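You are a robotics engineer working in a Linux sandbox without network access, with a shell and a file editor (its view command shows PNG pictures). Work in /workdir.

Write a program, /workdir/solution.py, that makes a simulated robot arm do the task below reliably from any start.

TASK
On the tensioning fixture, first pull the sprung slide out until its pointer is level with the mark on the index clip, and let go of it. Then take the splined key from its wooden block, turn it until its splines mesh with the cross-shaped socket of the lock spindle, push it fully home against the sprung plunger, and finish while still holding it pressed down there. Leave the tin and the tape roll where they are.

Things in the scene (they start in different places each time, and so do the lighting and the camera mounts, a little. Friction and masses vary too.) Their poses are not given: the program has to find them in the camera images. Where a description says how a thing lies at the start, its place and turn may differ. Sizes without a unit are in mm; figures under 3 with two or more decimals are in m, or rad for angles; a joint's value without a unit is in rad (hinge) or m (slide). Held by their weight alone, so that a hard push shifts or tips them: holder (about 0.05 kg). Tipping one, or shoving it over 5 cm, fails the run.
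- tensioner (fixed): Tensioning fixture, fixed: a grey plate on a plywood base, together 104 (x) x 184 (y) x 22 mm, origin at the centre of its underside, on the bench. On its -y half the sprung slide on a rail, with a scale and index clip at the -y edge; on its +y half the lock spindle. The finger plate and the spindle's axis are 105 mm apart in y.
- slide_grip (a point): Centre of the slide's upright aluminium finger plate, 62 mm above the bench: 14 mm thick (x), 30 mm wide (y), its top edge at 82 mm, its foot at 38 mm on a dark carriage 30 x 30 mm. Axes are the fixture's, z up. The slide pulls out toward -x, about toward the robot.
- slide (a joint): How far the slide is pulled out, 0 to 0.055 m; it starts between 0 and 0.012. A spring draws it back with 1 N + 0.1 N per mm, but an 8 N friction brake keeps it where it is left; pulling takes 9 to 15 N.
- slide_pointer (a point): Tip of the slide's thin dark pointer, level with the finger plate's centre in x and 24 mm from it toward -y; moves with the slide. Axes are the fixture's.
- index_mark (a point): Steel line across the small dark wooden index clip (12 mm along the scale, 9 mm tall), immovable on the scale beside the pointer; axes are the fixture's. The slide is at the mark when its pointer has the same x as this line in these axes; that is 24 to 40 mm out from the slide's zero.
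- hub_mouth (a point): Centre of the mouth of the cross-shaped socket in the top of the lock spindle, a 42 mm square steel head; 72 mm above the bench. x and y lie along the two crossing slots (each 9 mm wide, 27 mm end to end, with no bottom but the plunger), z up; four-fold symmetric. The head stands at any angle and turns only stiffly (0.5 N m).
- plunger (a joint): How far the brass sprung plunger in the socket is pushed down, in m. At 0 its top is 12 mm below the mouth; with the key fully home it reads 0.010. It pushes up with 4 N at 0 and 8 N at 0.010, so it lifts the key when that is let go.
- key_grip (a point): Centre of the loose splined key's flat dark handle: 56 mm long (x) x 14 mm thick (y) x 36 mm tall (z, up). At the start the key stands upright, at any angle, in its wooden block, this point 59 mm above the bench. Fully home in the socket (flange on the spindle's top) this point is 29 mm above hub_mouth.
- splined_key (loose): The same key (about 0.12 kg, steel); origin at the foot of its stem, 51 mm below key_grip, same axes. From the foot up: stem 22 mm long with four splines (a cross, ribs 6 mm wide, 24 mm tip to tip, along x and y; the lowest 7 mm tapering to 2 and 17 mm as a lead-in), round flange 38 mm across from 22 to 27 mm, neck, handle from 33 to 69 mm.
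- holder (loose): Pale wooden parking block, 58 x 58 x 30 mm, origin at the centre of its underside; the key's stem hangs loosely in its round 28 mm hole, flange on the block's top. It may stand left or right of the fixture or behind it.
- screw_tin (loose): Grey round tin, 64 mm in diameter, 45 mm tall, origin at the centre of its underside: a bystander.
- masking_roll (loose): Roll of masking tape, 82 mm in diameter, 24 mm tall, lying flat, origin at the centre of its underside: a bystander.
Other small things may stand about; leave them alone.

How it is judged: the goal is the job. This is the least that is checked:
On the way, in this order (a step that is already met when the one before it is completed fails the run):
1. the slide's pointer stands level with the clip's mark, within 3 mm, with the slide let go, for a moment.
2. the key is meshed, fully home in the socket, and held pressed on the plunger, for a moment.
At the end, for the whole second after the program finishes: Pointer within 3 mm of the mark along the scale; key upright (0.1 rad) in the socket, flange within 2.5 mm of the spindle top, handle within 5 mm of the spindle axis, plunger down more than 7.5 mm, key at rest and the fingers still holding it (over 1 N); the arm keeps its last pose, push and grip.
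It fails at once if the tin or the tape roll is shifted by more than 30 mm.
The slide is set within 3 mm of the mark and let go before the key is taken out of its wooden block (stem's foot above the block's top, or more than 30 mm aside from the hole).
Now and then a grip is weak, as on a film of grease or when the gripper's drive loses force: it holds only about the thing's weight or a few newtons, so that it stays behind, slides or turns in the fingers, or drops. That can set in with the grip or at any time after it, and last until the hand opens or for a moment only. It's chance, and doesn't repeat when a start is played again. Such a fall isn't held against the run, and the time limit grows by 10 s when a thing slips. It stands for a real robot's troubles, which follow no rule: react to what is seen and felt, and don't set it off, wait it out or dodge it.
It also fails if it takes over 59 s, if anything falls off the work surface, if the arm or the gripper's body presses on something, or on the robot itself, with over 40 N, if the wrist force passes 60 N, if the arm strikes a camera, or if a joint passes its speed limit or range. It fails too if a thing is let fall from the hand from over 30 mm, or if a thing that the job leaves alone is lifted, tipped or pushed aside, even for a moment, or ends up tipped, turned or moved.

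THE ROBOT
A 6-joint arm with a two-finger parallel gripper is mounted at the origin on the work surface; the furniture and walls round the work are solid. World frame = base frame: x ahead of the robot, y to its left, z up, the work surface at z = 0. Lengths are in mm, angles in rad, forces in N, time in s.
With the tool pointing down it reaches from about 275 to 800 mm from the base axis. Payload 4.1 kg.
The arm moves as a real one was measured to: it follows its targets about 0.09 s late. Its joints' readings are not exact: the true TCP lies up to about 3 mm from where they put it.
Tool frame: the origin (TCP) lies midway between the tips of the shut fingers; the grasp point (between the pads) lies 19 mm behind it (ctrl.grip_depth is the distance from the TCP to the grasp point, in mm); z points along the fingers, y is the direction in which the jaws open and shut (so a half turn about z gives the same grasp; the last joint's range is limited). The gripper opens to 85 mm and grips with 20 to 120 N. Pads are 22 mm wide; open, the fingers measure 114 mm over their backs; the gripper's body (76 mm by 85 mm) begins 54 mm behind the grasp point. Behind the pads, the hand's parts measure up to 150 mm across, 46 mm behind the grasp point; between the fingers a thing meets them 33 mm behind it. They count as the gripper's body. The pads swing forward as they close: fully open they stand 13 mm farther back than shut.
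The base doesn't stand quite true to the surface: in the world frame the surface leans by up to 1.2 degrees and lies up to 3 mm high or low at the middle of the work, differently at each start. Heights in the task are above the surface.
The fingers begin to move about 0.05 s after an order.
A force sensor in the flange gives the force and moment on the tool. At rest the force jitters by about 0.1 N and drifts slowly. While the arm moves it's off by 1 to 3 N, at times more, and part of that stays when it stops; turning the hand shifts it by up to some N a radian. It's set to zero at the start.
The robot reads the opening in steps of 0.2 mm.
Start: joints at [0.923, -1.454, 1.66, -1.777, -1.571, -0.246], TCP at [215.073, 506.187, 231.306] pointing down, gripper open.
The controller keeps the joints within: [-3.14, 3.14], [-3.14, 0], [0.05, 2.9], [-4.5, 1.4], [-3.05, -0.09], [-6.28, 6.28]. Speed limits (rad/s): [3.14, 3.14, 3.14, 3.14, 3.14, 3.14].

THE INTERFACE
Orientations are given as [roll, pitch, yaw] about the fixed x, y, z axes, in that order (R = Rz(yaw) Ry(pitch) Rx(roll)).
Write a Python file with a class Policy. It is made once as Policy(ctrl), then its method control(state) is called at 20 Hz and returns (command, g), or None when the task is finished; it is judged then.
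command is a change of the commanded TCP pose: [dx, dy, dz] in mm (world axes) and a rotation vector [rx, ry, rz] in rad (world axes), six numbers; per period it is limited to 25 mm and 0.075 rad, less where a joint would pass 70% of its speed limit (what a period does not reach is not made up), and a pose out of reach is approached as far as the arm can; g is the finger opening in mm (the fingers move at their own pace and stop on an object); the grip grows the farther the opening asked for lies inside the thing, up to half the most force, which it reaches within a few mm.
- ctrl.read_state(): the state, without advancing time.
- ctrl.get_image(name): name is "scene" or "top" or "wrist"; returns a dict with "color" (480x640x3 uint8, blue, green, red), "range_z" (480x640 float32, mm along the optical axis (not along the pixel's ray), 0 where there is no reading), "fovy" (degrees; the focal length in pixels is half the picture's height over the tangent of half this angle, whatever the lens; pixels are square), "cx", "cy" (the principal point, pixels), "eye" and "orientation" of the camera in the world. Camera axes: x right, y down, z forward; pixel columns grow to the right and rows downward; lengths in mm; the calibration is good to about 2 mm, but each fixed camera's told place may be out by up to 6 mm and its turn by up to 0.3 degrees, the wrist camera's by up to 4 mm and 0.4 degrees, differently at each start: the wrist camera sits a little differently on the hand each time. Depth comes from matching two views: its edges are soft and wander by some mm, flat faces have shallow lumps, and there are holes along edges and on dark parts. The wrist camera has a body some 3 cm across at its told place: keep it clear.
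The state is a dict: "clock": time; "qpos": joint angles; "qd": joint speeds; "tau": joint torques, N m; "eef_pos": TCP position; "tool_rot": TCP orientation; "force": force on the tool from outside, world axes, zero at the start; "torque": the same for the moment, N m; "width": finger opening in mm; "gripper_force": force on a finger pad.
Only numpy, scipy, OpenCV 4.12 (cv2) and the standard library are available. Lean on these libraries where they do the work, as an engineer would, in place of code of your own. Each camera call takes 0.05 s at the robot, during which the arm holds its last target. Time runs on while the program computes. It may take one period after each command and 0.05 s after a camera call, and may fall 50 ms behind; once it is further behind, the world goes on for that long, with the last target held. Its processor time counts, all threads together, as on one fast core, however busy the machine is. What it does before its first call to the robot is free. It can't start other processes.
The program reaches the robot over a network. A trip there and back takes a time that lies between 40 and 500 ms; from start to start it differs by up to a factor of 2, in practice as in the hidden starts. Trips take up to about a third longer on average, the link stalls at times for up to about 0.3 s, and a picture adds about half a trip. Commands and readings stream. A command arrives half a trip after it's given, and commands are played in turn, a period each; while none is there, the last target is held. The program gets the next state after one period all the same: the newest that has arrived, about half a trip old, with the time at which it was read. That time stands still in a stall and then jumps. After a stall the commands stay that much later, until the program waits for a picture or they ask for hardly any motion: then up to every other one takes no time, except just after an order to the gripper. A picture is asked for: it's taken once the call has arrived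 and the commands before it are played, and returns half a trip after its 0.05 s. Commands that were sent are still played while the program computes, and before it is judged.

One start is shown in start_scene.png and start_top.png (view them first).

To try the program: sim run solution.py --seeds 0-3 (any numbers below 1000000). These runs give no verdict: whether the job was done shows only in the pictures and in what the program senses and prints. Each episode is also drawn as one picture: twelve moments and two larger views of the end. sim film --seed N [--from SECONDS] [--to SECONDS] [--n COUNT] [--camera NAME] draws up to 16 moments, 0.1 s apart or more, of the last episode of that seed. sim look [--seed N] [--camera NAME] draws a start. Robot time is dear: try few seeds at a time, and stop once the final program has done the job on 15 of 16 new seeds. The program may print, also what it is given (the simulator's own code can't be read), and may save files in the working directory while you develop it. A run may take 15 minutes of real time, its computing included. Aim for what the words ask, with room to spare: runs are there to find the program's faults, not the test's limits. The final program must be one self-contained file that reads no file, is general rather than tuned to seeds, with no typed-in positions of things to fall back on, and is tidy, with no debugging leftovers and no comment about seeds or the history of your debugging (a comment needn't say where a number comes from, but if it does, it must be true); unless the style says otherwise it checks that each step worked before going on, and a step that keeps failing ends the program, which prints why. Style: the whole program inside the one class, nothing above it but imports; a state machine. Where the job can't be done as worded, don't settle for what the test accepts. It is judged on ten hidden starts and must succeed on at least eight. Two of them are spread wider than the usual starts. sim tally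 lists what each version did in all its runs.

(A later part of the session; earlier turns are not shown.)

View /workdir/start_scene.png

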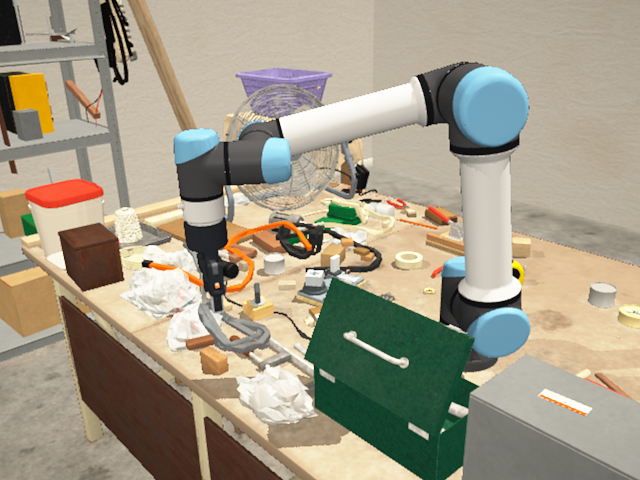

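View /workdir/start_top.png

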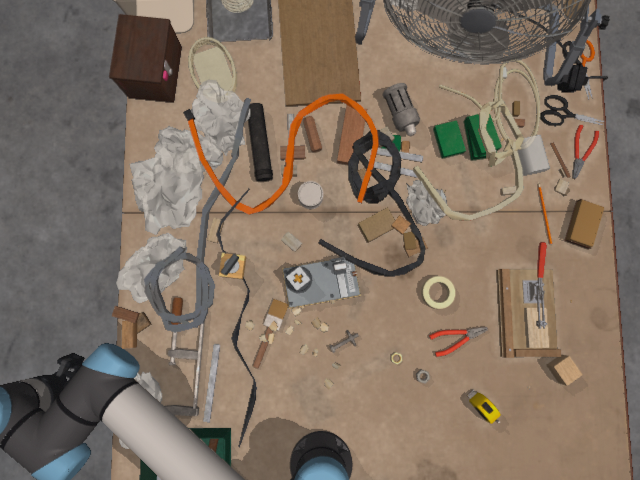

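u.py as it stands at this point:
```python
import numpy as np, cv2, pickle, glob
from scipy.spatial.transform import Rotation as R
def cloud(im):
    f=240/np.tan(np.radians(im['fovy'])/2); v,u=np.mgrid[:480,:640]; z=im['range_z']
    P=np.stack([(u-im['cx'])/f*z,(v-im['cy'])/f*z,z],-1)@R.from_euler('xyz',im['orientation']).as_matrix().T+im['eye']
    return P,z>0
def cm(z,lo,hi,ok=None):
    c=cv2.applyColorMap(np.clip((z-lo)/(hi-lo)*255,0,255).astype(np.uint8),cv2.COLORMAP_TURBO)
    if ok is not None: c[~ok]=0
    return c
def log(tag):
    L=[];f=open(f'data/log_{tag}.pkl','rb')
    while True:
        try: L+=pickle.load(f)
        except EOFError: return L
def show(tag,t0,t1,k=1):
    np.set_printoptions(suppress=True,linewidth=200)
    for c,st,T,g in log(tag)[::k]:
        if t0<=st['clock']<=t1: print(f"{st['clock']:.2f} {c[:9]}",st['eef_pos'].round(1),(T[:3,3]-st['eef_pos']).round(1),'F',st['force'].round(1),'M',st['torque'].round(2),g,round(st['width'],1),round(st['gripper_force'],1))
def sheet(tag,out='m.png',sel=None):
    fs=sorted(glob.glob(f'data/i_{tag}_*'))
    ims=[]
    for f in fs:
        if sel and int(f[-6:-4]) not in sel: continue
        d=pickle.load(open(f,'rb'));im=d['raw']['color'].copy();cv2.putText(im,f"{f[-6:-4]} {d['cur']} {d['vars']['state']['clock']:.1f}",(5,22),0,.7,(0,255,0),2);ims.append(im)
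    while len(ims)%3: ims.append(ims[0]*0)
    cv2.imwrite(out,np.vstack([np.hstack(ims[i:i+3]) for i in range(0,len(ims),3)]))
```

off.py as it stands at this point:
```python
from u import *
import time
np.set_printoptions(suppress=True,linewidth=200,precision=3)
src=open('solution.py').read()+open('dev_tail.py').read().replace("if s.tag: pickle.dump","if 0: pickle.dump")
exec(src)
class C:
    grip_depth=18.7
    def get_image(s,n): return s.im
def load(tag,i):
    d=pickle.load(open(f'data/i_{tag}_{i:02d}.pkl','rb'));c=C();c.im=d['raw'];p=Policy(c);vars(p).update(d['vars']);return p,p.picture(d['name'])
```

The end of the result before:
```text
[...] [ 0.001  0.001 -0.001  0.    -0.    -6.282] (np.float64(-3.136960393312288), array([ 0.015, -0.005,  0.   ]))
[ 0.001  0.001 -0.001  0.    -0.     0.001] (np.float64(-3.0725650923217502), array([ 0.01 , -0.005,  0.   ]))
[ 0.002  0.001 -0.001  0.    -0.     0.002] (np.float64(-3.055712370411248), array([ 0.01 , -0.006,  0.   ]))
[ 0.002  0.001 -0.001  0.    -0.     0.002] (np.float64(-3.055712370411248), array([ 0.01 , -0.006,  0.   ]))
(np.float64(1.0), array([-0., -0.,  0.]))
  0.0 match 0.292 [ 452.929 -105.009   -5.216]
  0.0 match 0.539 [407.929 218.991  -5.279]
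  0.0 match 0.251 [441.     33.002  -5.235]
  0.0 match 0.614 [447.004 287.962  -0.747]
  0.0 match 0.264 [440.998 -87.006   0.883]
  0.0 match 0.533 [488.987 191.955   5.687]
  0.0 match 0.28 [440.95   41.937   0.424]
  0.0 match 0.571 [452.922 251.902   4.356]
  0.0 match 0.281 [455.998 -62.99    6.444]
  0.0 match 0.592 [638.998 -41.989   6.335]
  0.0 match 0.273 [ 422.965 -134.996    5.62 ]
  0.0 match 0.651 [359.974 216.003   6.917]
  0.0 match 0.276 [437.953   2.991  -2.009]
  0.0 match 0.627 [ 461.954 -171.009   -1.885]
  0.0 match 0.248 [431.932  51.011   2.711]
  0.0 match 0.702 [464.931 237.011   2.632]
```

```bash
cd /workdir; sim run dev.py --seeds 3-5
```

```text
seed 3: ran (26.07 s, 0.72 s of it while the program computed)
  peaks (forces smoothed over 0.04 s; joint_speed as a share of its limit): {'wrist_N': 22.38, 'joint_speed': 0.3}
  printed:
    tag 370774
      0.0 match 0.302 [ 449.933 -105.01    -5.344]
      0.0 match 0.56 [407.932 218.99   -5.231]
    0.0 -> view_fixture
      4.8 socket [ 0.006 -1.059 -0.161  0.016  0.003 -0.594]
    4.8 -> check_slide
      5.9 scale True 19.156 -10.162
    5.9 -> pull_slide
      9.2 scale True -9.472 -10.6
      9.8 scale True -10.517 -10.625
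    10.5 -> check_slide
      11.3 scale True -10.466 -10.233
    Slide set and let go, 0.2 mm off the mark.
    11.3 -> view_key
      13.6 fit_key 3439 1 0.996 [-3.288e+00 -2.947e+00  8.320e-01 -2.000e-03 -0.000e+00  8.700e-02]
    13.6 -> grasp_key
    15.7 -> lift_key
      16.2 fit_key 6094 1 0.998 [0.319 0.124 0.339 0.    0.002 0.   ]
    17.0 -> carry_key
      18.6 fit_key 6073 1 1.0 [ 0.019 -0.108  0.056 -0.    -0.001 -0.   ]
      18.6 socket [ 0.611  1.396  0.032  0.     0.    -0.013]
    20.1 -> press_key
    24.2 -> check_seat
      24.3 fit_key 5623 1 1.0 [-0.078  0.161 -0.091  0.     0.001  0.   ]
      24.3 head [-0.025  0.503 -0.235] foot [ -1.176   0.387 -21.864] lean 0.004 load [-1.085  0.109 16.886]
    Done: key home (flange gap 0.1 mm), held down with 17 N.
    24.7 -> end
seed 4: ran (29.85 s, 0.72 s of it while the program computed)
  peaks (forces smoothed over 0.04 s; joint_speed as a share of its limit): {'wrist_N': 19.63, 'joint_speed': 0.47}
  printed:
    tag 415298
      0.0 match 0.277 [437.954   2.991  -2.157]
      0.0 match 0.528 [ 461.955 -171.009   -2.007]
    0.0 -> view_fixture
      5.1 socket [-0.194 -0.971 -0.059  0.001  0.     0.064]
    5.1 -> check_slide
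      6.2 scale True 17.695 -2.142
    6.2 -> pull_slide
      9.1 scale True -1.181 -2.444
      9.6 scale True -2.549 -2.444
    10.3 -> check_slide
      11.2 scale True -2.36 -2.26
    Slide set and let go, 0.1 mm off the mark.
    11.2 -> view_key
      12.9 fit_key 3011 1 0.998 [-1.200e-02 -2.498e+00  2.150e-01 -2.000e-03 -0.000e+00 -1.110e-01]
    12.9 -> grasp_key
    14.9 -> lift_key
      15.4 fit_key 4395 1 0.999 [ 1.2800e-01 -9.0000e-02  1.2138e+01 -0.0000e+00 -4.0000e-03 -0.0000e+00]
    15.8 s: the key did not come up with the hand; going to release_key.
    15.8 -> release_key
    17.1 -> view_key
      17.7 fit_key 3000 1 0.999 [0.294 0.011 0.141 0.    0.    0.002]
    17.7 -> grasp_key
    19.7 -> lift_key
      20.2 fit_key 5491 1 0.999 [ 0.444 -0.166  0.263  0.     0.001  0.   ]
    21.0 -> carry_key
      22.5 fit_key 5514 1 1.0 [-0.219  0.084 -0.02  -0.    -0.003 -0.   ]
      22.5 socket [ 0.241  0.386 -0.041  0.     0.     0.006]
    23.9 -> press_key
    28.0 -> check_seat
      28.1 fit_key 5013 1 1.0 [ 0.493 -0.016 -0.009  0.     0.008  0.   ]
      28.1 head [-0.188 -0.722 -0.048] foot [  0.523   0.669 -22.037] lean 0.005 load [-1.133  0.195 16.842]
    Done: key home (flange gap -0.0 mm), held down with 17 N.
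    28.4 -> end
seed 5: ran (25.52 s, 0.72 s of it while the program computed)
  peaks (forces smoothed over 0.04 s; joint_speed as a share of its limit): {'wrist_N': 21.84, 'joint_speed': 0.52}
  printed:
    tag 374105
      0.0 match 0.265 [441.     33.     -5.257]
      0.0 match 0.639 [444.003 287.962  -0.848]
    0.0 -> view_fixture
      5.2 socket [-0.143 -1.114 -0.065  0.    -0.01   0.768]
    5.2 -> check_slide
      6.2 scale True 28.183 -10.25
    6.2 -> pull_slide
      9.9 scale True -9.767 -10.608
      10.5 scale True -10.625 -10.6
    11.2 -> check_slide
      12.0 scale True -9.89 -10.413
    Slide set and let go, 0.5 mm off the mark.
    12.0 -> view_key
      13.9 fit_key 3582 1 1.0 [ 1.748  1.227  0.117 -0.     0.002 -0.113]
    13.9 -> grasp_key
    15.9 -> lift_key
      16.4 fit_key 5600 1 1.0 [-0.006 -0.071  0.335 -0.    -0.001 -0.   ]
    17.2 -> carry_key
      18.4 fit_key 5623 1 1.0 [ 0.037 -0.049  0.076  0.     0.001  0.   ]
      18.4 socket [ 0.751  1.035  0.219  0.    -0.     0.012]
    19.8 -> press_key
    23.8 -> check_seat
      23.8 fit_key 5382 1 1.0 [-0.135  0.066 -0.186 -0.    -0.003 -0.   ]
      23.8 head [ 0.071  0.737 -0.264] foot [ -1.15   -0.179 -21.893] lean 0.003 load [-1.598 -0.446 17.09 ]
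    Done: key home (flange gap 0.1 mm), held down with 17 N.
    24.1 -> end
seed 3 drawn, picture: /workdir/pics/film_15_3.png
seed 4 drawn, picture: /workdir/pics/film_15_4.png
seed 5 drawn, picture: /workdir/pics/film_15_5.png
3 run
```

```bash
cd /workdir; python3 -c "
from u import *
show(415298,14.6,16.4,3)"
cat > drop_tail.py <<'E'

_Q = Policy
class Policy(_Q):
    n=0
    def control(s,st):
        r=_Q.control(s,st)
        if s.cur=='carry_key' or s.n: s.n+=1
        k=3+(s.tag or 0)%25
        if r is not None and k<=s.n<k+7: return r[0],18.0
        return r
E
cat solution.py dev_tail.py drop_tail.py > drop.py; sim run drop.py --seeds 0,1
```

```text
14.73 grasp_key [ 470.6 -175.3   45.5] [-0.1  0.  -0.1] F [5.8 2.1 1.3] M [ 0.03 -0.23 -0.06] 0.0 13.3 59.3
14.88 grasp_key [ 470.7 -175.3   45.6] [-0.1  0.1 -0.1] F [5.5 2.1 1. ] M [ 0.02 -0.22 -0.06] 0.0 13.3 59.4
15.03 lift_key [ 470.6 -175.2   45.5] [0.  0.  7.8] F [5.4 2.  0.1] M [-0.02 -0.21 -0.05] 0.0 14.5 7.9
15.18 lift_key [ 470.4 -175.1   47.8] [ 0.2 -0.   9.7] F [ 5.5  2.7 -1.2] M [ 0.05 -0.27 -0.05] 0.0 13.9 6.0
15.33 lift_key [ 470.7 -175.2   56.4] [-0.1  0.1  1. ] F [ 5.8  1.6 -0.3] M [ 0.09 -0.18 -0.05] 0.0 13.9 5.8
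15.67 lift_key [ 470.7 -175.2   57.5] [-0.1  0.  -0.1] F [5.7 1.9 0.2] M [ 0.   -0.26 -0.05] 0.0 13.9 5.7
15.82 release_k [ 470.7 -175.2   57.5] [-0.  0. -0.] F [5.4 1.9 0.4] M [-0.   -0.25 -0.03] 0.0 13.9 6.2
15.95 release_k [ 470.7 -175.2   57.5] [-0.  0. -0.] F [5.4 1.6 0.2] M [ 0.   -0.26 -0.04] 40.0 13.9 6.2
16.12 release_k [ 470.7 -175.2   57.5] [-0.  0. -0.] F [ 5.1  2.1 -0.1] M [ 0.05 -0.19 -0.05] 40.0 21.1 0.0
16.27 release_k [ 470.7 -175.2   57.5] [-0.  0. -0.] F [ 5.1  2.1 -0.1] M [ 0.06 -0.19 -0.02] 40.0 39.8 0.0
seed 0: ran (26.93 s, 2.07 s of it while the program computed)
  peaks (forces smoothed over 0.04 s; joint_speed as a share of its limit): {'wrist_N': 13.89, 'joint_speed': 0.36}
  printed:
    tag 397675
      0.0 match 0.268 [458.999 -62.99    6.425]
      0.0 match 0.592 [638.999 -41.99    6.362]
    0.0 -> view_fixture
      5.0 socket [-0.741 -1.022  0.031 -0.003 -0.005  0.691]
    5.0 -> check_slide
      6.0 scale True 21.19 0.784
    6.0 -> pull_slide
      8.9 scale True 1.582 0.25
      9.4 scale True 0.11 0.25
    10.1 -> check_slide
      10.9 scale True 0.608 0.679
    Slide set and let go, 0.1 mm off the mark.
    10.9 -> view_key
      12.5 fit_key 3096 1 0.998 [-1.161  1.954  0.46  -0.     0.    -0.023]
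    12.5 -> grasp_key
    14.4 -> lift_key
      14.9 fit_key 6183 1 0.997 [-0.002  0.008  0.168 -0.    -0.    -0.   ]
    15.7 -> carry_key
    16.4 s: the key has left the fingers; going to search_key.
    16.4 -> search_key
      17.3 fit_key 2565 12 0.967 [ 6.03142e+02 -1.17030e+01  2.86560e+01 -8.37000e-01  4.80000e-01
     -2.65000e-01]
    17.3 -> view_key
    17.3 s: the key lies where the hand cannot grasp it; going to search_key.
    17.3 -> search_key
      18.5 fit_key 2721 12 0.965 [ 6.02519e+02 -1.12010e+01  2.89190e+01 -8.27000e-01  4.92000e-01
     -2.73000e-01]
    18.5 -> view_key
    18.5 s: the key lies where the hand cannot grasp it; going to search_key.
    18.5 -> search_key
      20.1 fit_key 2641 12 0.913 [ 6.04985e+02 -1.35920e+01  2.85210e+01 -8.57000e-01  4.44000e-01
     -2.61000e-01]
    20.1 -> view_key
    20.1 s: the key lies where the hand cannot grasp it; going to search_key.
    20.1 -> search_key
      21.7 fit_key 4204 12 0.982 [ 6.02732e+02 -1.31710e+01  2.85420e+01 -8.22000e-01  5.00000e-01
     -2.72000e-01]
    21.7 -> view_key
    21.7 s: the key lies where the hand cannot grasp it; going to search_key.
    21.7 -> search_key
      23.5 fit_key 2188 12 0.967 [ 6.02291e+02 -1.14830e+01  2.88270e+01 -8.31000e-01  4.88000e-01
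     -2.68000e-01]
    23.5 -> view_key
    23.5 s: the key lies where the hand cannot grasp it; going to search_key.
    23.5 -> search_key
      25.3 fit_key 3472 12 0.992 [ 6.02079e+02 -1.28540e+01  2.78480e+01 -8.31000e-01  4.87000e-01
     -2.68000e-01]
    25.3 -> view_key
    Stopped after 6 tries of view_key: the key lies where the hand cannot grasp it.
seed 1: stopped at 59.00 s: out of time (59.0 s, 2.59 s of it while the program computed)
  peaks (forces smoothed over 0.04 s; joint_speed as a share of its limit): {'wrist_N': 15.49, 'joint_speed': 0.54}
  printed:
    tag 419759
      0.0 match 0.276 [431.935  54.01    2.702]
      0.0 match 0.686 [464.934 237.01    2.603]
    0.0 -> view_fixture
      4.5 socket [-0.136 -0.877 -0.097 -0.011 -0.001 -0.733]
    4.5 -> check_slide
      5.7 scale True 21.575 -6.723
    5.7 -> pull_slide
      8.9 scale True -5.903 -7.117
      9.4 scale True -7.195 -7.117
    10.2 -> check_slide
      11.0 scale True -7.169 -6.797
    Slide set and let go, 0.4 mm off the mark.
    11.0 -> view_key
      13.3 fit_key 3242 1 0.996 [ 0.859  1.661 -0.756  0.002 -0.     0.103]
    13.3 -> grasp_key
    15.4 -> lift_key
      16.0 fit_key 5712 1 1.0 [-0.239 -0.023  0.224 -0.    -0.004 -0.   ]
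    16.8 -> carry_key
      17.7 fit_key 0 1 0.0 None
      17.7 fit_key 0 15 0.0 None
    17.7 s: the key is not seen clearly in the hand; going to carry_key.
    17.7 -> carry_key
    18.0 s: the key has left the fingers; going to search_key.
    18.0 -> search_key
      18.9 fit_key 3022 12 0.957 [ 5.71212e+02  2.67594e+02  5.14960e+01 -2.39000e-01 -7.10000e-01
     -6.62000e-01]
    18.9 -> view_key
    18.9 s: the key lies where the hand cannot grasp it; going to search_key.
    18.9 -> search_key
      20.4 fit_key 3839 12 0.628 [ 5.73396e+02  2.70037e+02  5.44940e+01 -2.68000e-01 -7.67000e-01
     -5.83000e-01]
      20.4 fit_key 1853 12 0.977 [ 4.55816e+02  3.17653e+02  2.44170e+01  8.30000e-02 -9.97000e-01
      5.00000e-03]
    20.4 -> view_key
      22.1 fit_key 3318 1 0.972 [ 0.747  0.453  0.005  0.001 -0.006 -0.012]
    22.1 -> grasp_key
    29.5 -> lift_key
      30.0 fit_key 17063 1 0.811 [ 21.947   0.299 -10.361   0.     -0.025   0.   ]
      30.0 fit_key 17063 15 0.811 [-22.825   0.3     4.389   0.924   0.     -0.383]
    31.1 -> carry_key
      33.5 fit_key 25635 1 0.711 [-0.867 -0.881 -3.212  0.    -0.059  0.   ]
      33.5 fit_key 25635 15 0.711 [-23.692  -0.584   1.176   0.945   0.     -0.328]
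      33.5 head [-1.379  0.066 -0.013] foot [ 2.091  3.975 35.411] lean 0.059 load [ 1.544  3.716 -4.397]
    34.8 -> press_key
    39.9 -> check_seat
      40.0 fit_key 18245 1 0.737 [ 1.393  0.441  3.859 -0.     0.071 -0.   ]
      40.0 fit_key 18245 15 0.737 [-22.299  -0.14    5.036   0.919   0.     -0.395]
      40.0 head [ 2.603 -0.663  0.037] foot [ -3.015  -4.883 -29.991] lean 0.071 load [0.076 0.442 0.555]
    41.1 s: the splines have not meshed; going to carry_key.
    41.1 -> carry_key
      41.8 fit_key 25662 1 0.704 [-1.588  0.793 -3.845  0.    -0.07   0.   ]
      41.8 fit_key 25662 15 0.704 [-23.887   0.653   1.191   0.944   0.     -0.329]
      41.8 head [-2.554 -0.04  -0.025] foot [ 1.379  5.532 35.125] lean 0.07 load [-0.188  0.277  1.075]
    43.2 -> press_key
    48.3 -> check_seat
      48.4 fit_key 18261 1 0.741 [ 1.627 -0.58   3.695 -0.     0.067 -0.   ]
      48.4 fit_key 18261 15 0.536 [ -3.104  -0.868 -34.651   0.924   0.      0.382]
      48.4 head [-0.288  1.708  0.059] foot [  1.706  -5.331 -29.704] lean 0.067 load [ 0.715 -0.538  0.639]
    49.3 s: the splines have not meshed; going to carry_key.
    49.3 -> carry_key
      50.0 fit_key 25702 1 0.705 [-1.368  0.389 -2.912  0.    -0.055  0.   ]
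      50.0 fit_key 25702 15 0.705 [-23.628   0.462   1.974   0.94    0.     -0.341]
      50.0 head [-0.792  0.939 -0.033] foot [ 0.784  2.84  34.963] lean 0.055 load [-0.103 -0.551  0.112]
    51.3 -> press_key
    56.7 -> check_seat
      56.8 fit_key 18273 1 0.735 [ 1.383 -0.511  3.198 -0.     0.06  -0.   ]
      56.8 fit_key 18273 15 0.735 [-22.245  -0.049   5.172   0.918   0.     -0.397]
      56.8 head [-0.246 -0.276  0.094] foot [  0.569  -3.111 -29.888] lean 0.06 load [ 0.582  0.252 -0.13 ]
    57.6 s: the key is not pressed fully home; going to press_key.
    57.6 -> press_key
seed 0 drawn, picture: /workdir/pics/film_17_0.png
seed 1 drawn, picture: /workdir/pics/film_17_1.png
2 run
```

```bash
cd /workdir; python3 -c "
from u import *
sheet(419759,sel=range(9,18));sheet(397675,'m2.png',sel=(9,12,14));show(419759,28.5,30.5,3)"
```

View /workdir/m.png

View /workdir/m2.png

```text
28.59 grasp_key [460.  269.9  23.2] [-0.1  0.8 -1.8] F [-4.8  3.2  0.9] M [-0.64  0.01 -0.07] 70.0 70.0 0.0
28.73 grasp_key [460.  270.4  22. ] [-0.1  0.8 -1.8] F [-5.1  3.5  0.2] M [-0.62  0.01 -0.06] 70.0 70.0 0.0
28.88 grasp_key [459.9 270.9  20.7] [-0.   0.4 -0.8] F [-5.   3.5  0.4] M [-0.62  0.   -0.07] 70.0 70.0 0.0
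29.04 grasp_key [459.9 271.3  19.9] [ 0.  0. -0.] F [-4.7  3.9  0.4] M [-0.61 -0.01 -0.07] 0.0 70.0 0.0
29.18 grasp_key [459.9 271.3  19.9] [0. 0. 0.] F [-4.7  4.1  0.5] M [-0.61 -0.02 -0.06] 0.0 70.0 0.0
29.33 grasp_key [460.3 271.4  20.4] [-0.4 -0.1 -0.5] F [-5.   3.6  5.9] M [-0.08  0.05 -0.13] 0.0 56.1 62.5
29.48 lift_key [460.3 271.4  20.4] [-0.4 -0.1  0.7] F [-4.8  4.   6.4] M [ 0.01  0.05 -0.14] 0.0 56.1 62.5
29.64 lift_key [460.2 271.4  20.4] [-0.2 -0.1 10.3] F [-4.5  4.3  3.2] M [-0.26 -0.11 -0.17] 0.0 56.1 62.8
29.79 lift_key [459.8 271.3  25.7] [0.2 0.1 6.2] F [-5.5  3.8 -0.5] M [-0.67 -0.01 -0.07] 0.0 56.1 63.5
29.93 lift_key [460.2 271.3  31.6] [-0.1 -0.   0.3] F [-5.1  3.6  0. ] M [-0.67  0.   -0.08] 0.0 56.1 63.5
30.46 lift_key [460.  271.3  31.9] [ 0.2  0.  11.9] F [-5.5  3.8 -0.2] M [-0.66 -0.01 -0.08] 0.0 56.1 63.5
```

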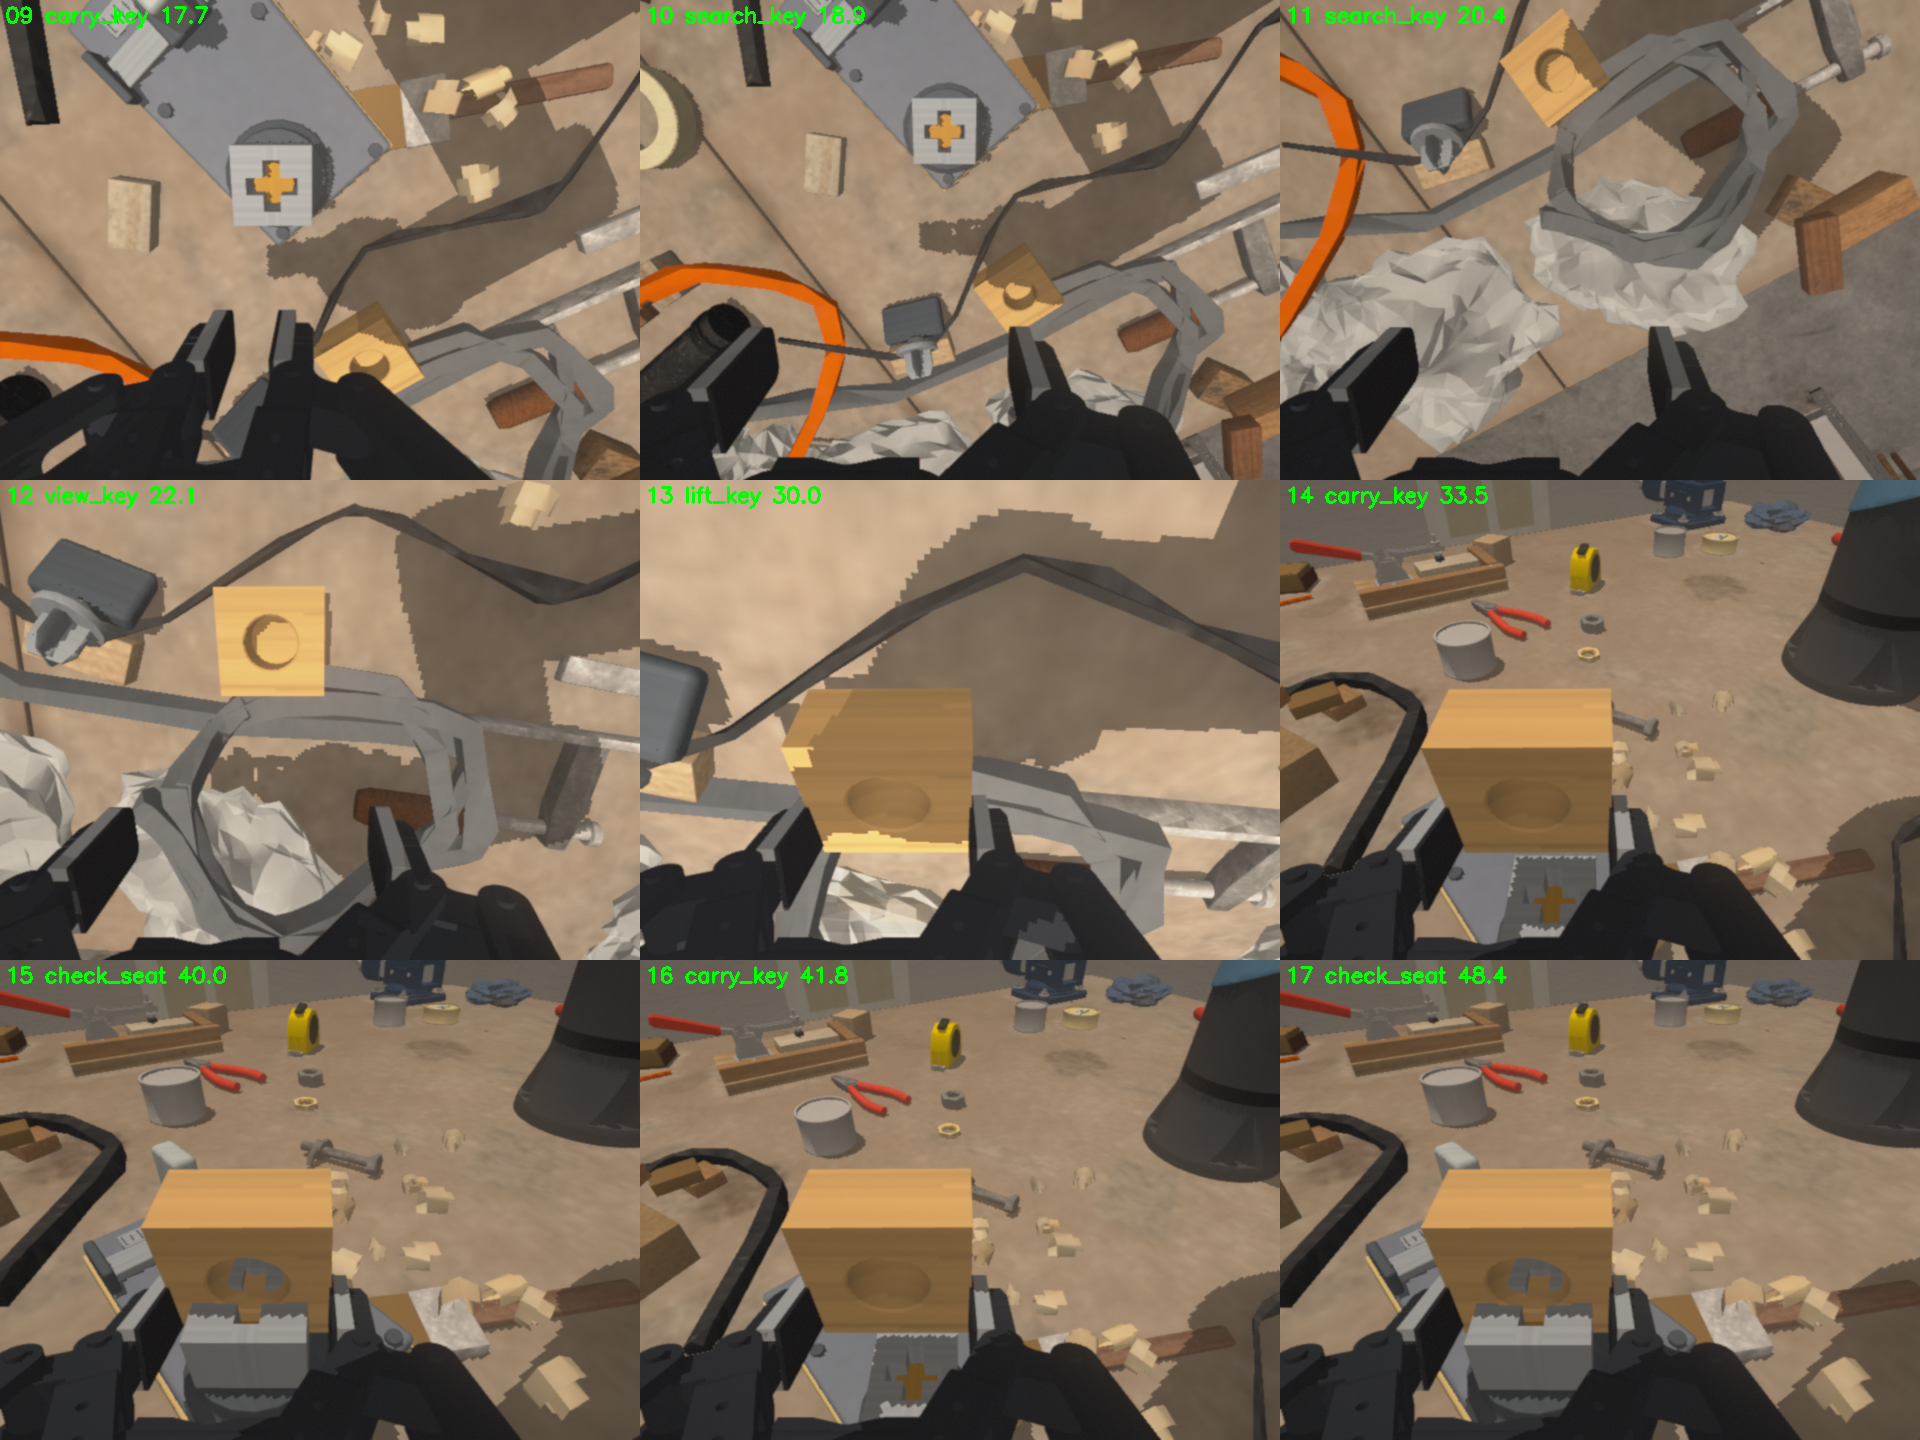

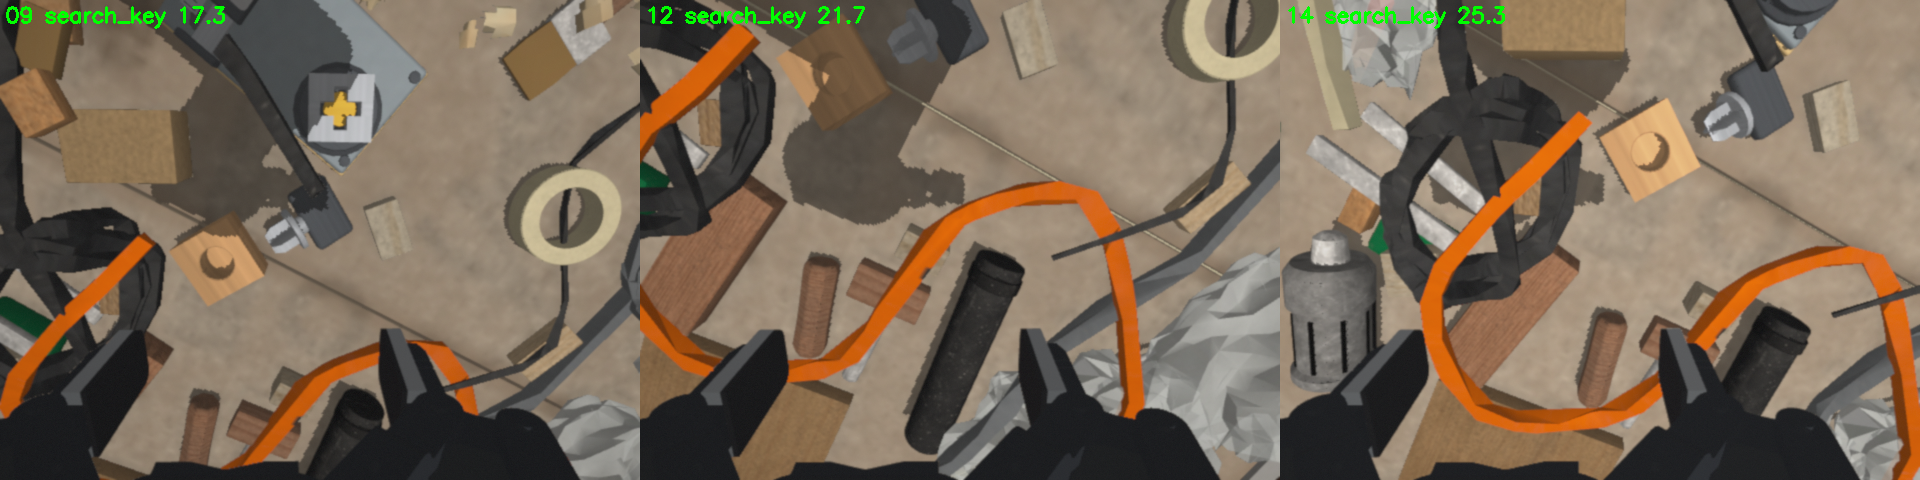

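```bash
cd /workdir; sim film --seed 1 --from 16.8 --to 18.3 --n 12 --camera wrist; python3 -c "
from off import *
for tag,i in((397675,10),(419759,11)):
  p,im=load(tag,i);print(p.key,p.hub[:3,3])
  for hand,span in p.grasps():
    hold=np.linalg.inv(hand)@p.key
    print(span,np.degrees(np.arccos([-hand[2,2],-hold[2,2]])).round(),hand[2,0].round(1),p.handle_centre(hold),round(p.clearance(hand)),[round(p.clearance(p.seated(h,hold))) for h in p.socket_twins()],p.arm(hand)[0])
cv2.imwrite('m.png',cv2.resize(cm(p.scene[::-1,::-1],-5,150),None,fx=3,fy=3))
"
```

View /workdir/m.png

```text
picture: /workdir/pics/part_0_1.png
[[ -0.498  -0.229  -0.837 603.142]
 [ -0.867   0.132   0.48  -11.703]
 [  0.001   0.964  -0.265  28.656]
 [  0.      0.      0.      1.   ]] [481.758 -16.397  74.98 ]
56.0 [33. 72.] 0.5 [-1.902  0.    -9.9  ] -24 [14, -1000, 2, 34] [-0.114 -1.12   2.288 -3.283 -1.791  0.345]
56.0 [39. 66.] 0.6 [-1.827  0.    -9.28 ] -24 [20, 17, 15, 39] [-0.092 -1.063  2.324 -3.472 -1.838  0.339]
56.0 [45. 60.] 0.7 [-1.732  0.    -8.654] -24 [27, 22, 22, 44] [-0.07  -0.991  2.347 -3.666 -1.887  0.327]
56.0 [51. 54.] 0.8 [-1.618  0.    -7.999] -24 [35, 28, 28, 49] [-0.048 -0.906  2.356 -3.86  -1.935  0.309]
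56.0 [51. 54.] -0.8 [ 1.618  0.    -7.999] -24 [35, 28, 28, 49] [-0.048 -0.906  2.356 -3.86  -1.935 -2.833]
56.0 [45. 60.] -0.7 [ 1.732  0.    -8.654] -24 [27, 22, 22, 44] [-0.07  -0.991  2.347 -3.666 -1.887 -2.814]
56.0 [39. 66.] -0.6 [ 1.827 -0.    -9.28 ] -24 [20, 17, 17, 39] [-0.092 -1.063  2.324 -3.472 -1.838 -2.802]
56.0 [33. 72.] -0.5 [ 1.902  0.    -9.9  ] -24 [14, -1000, 11, 35] [-0.114 -1.12   2.288 -3.283 -1.791 -2.797]
[[  0.954  -0.183  -0.239 571.212]
 [ -0.3    -0.637  -0.71  267.594]
 [ -0.022   0.749  -0.662  51.496]
 [  0.      0.      0.      1.   ]] [442.763 101.542  73.877]
```

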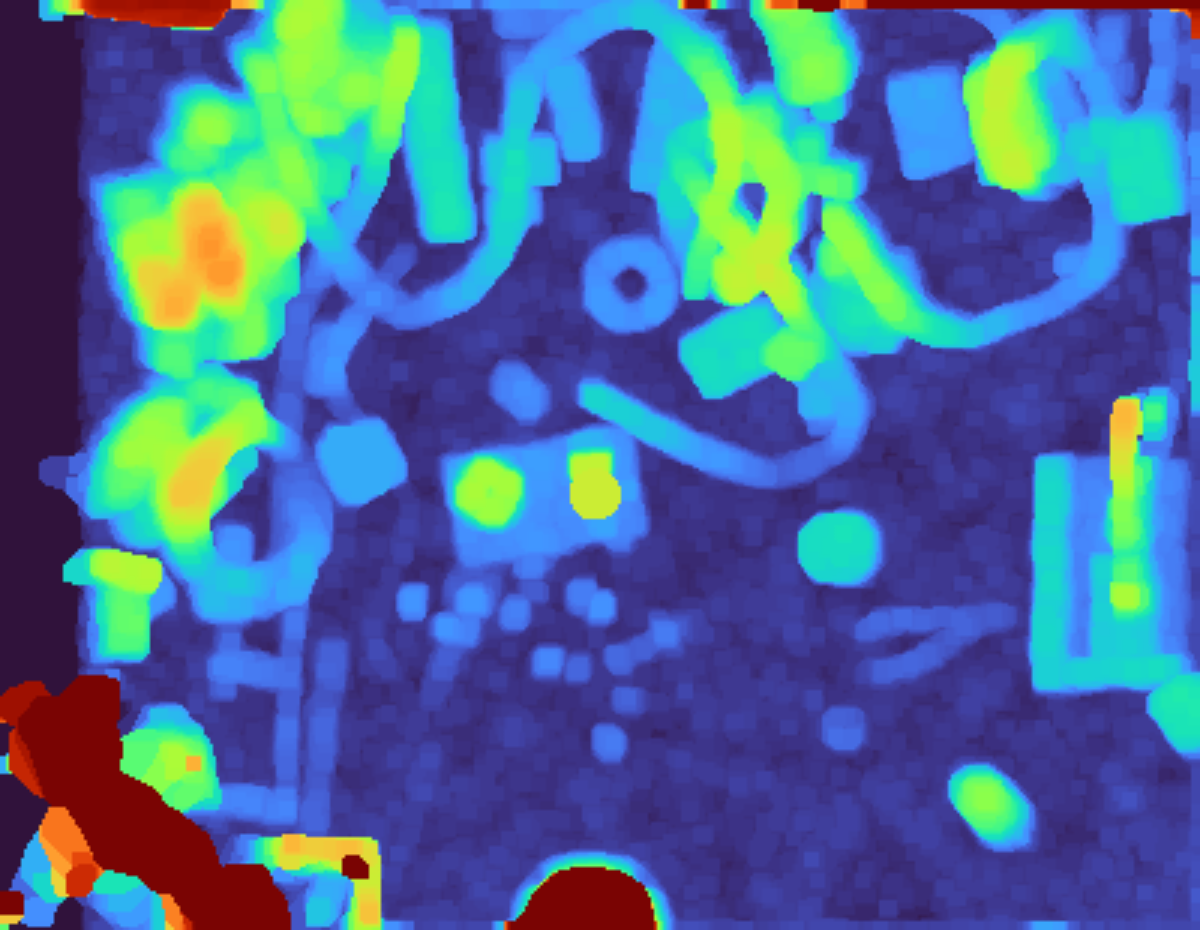

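View /workdir/pics/part_0_1.png

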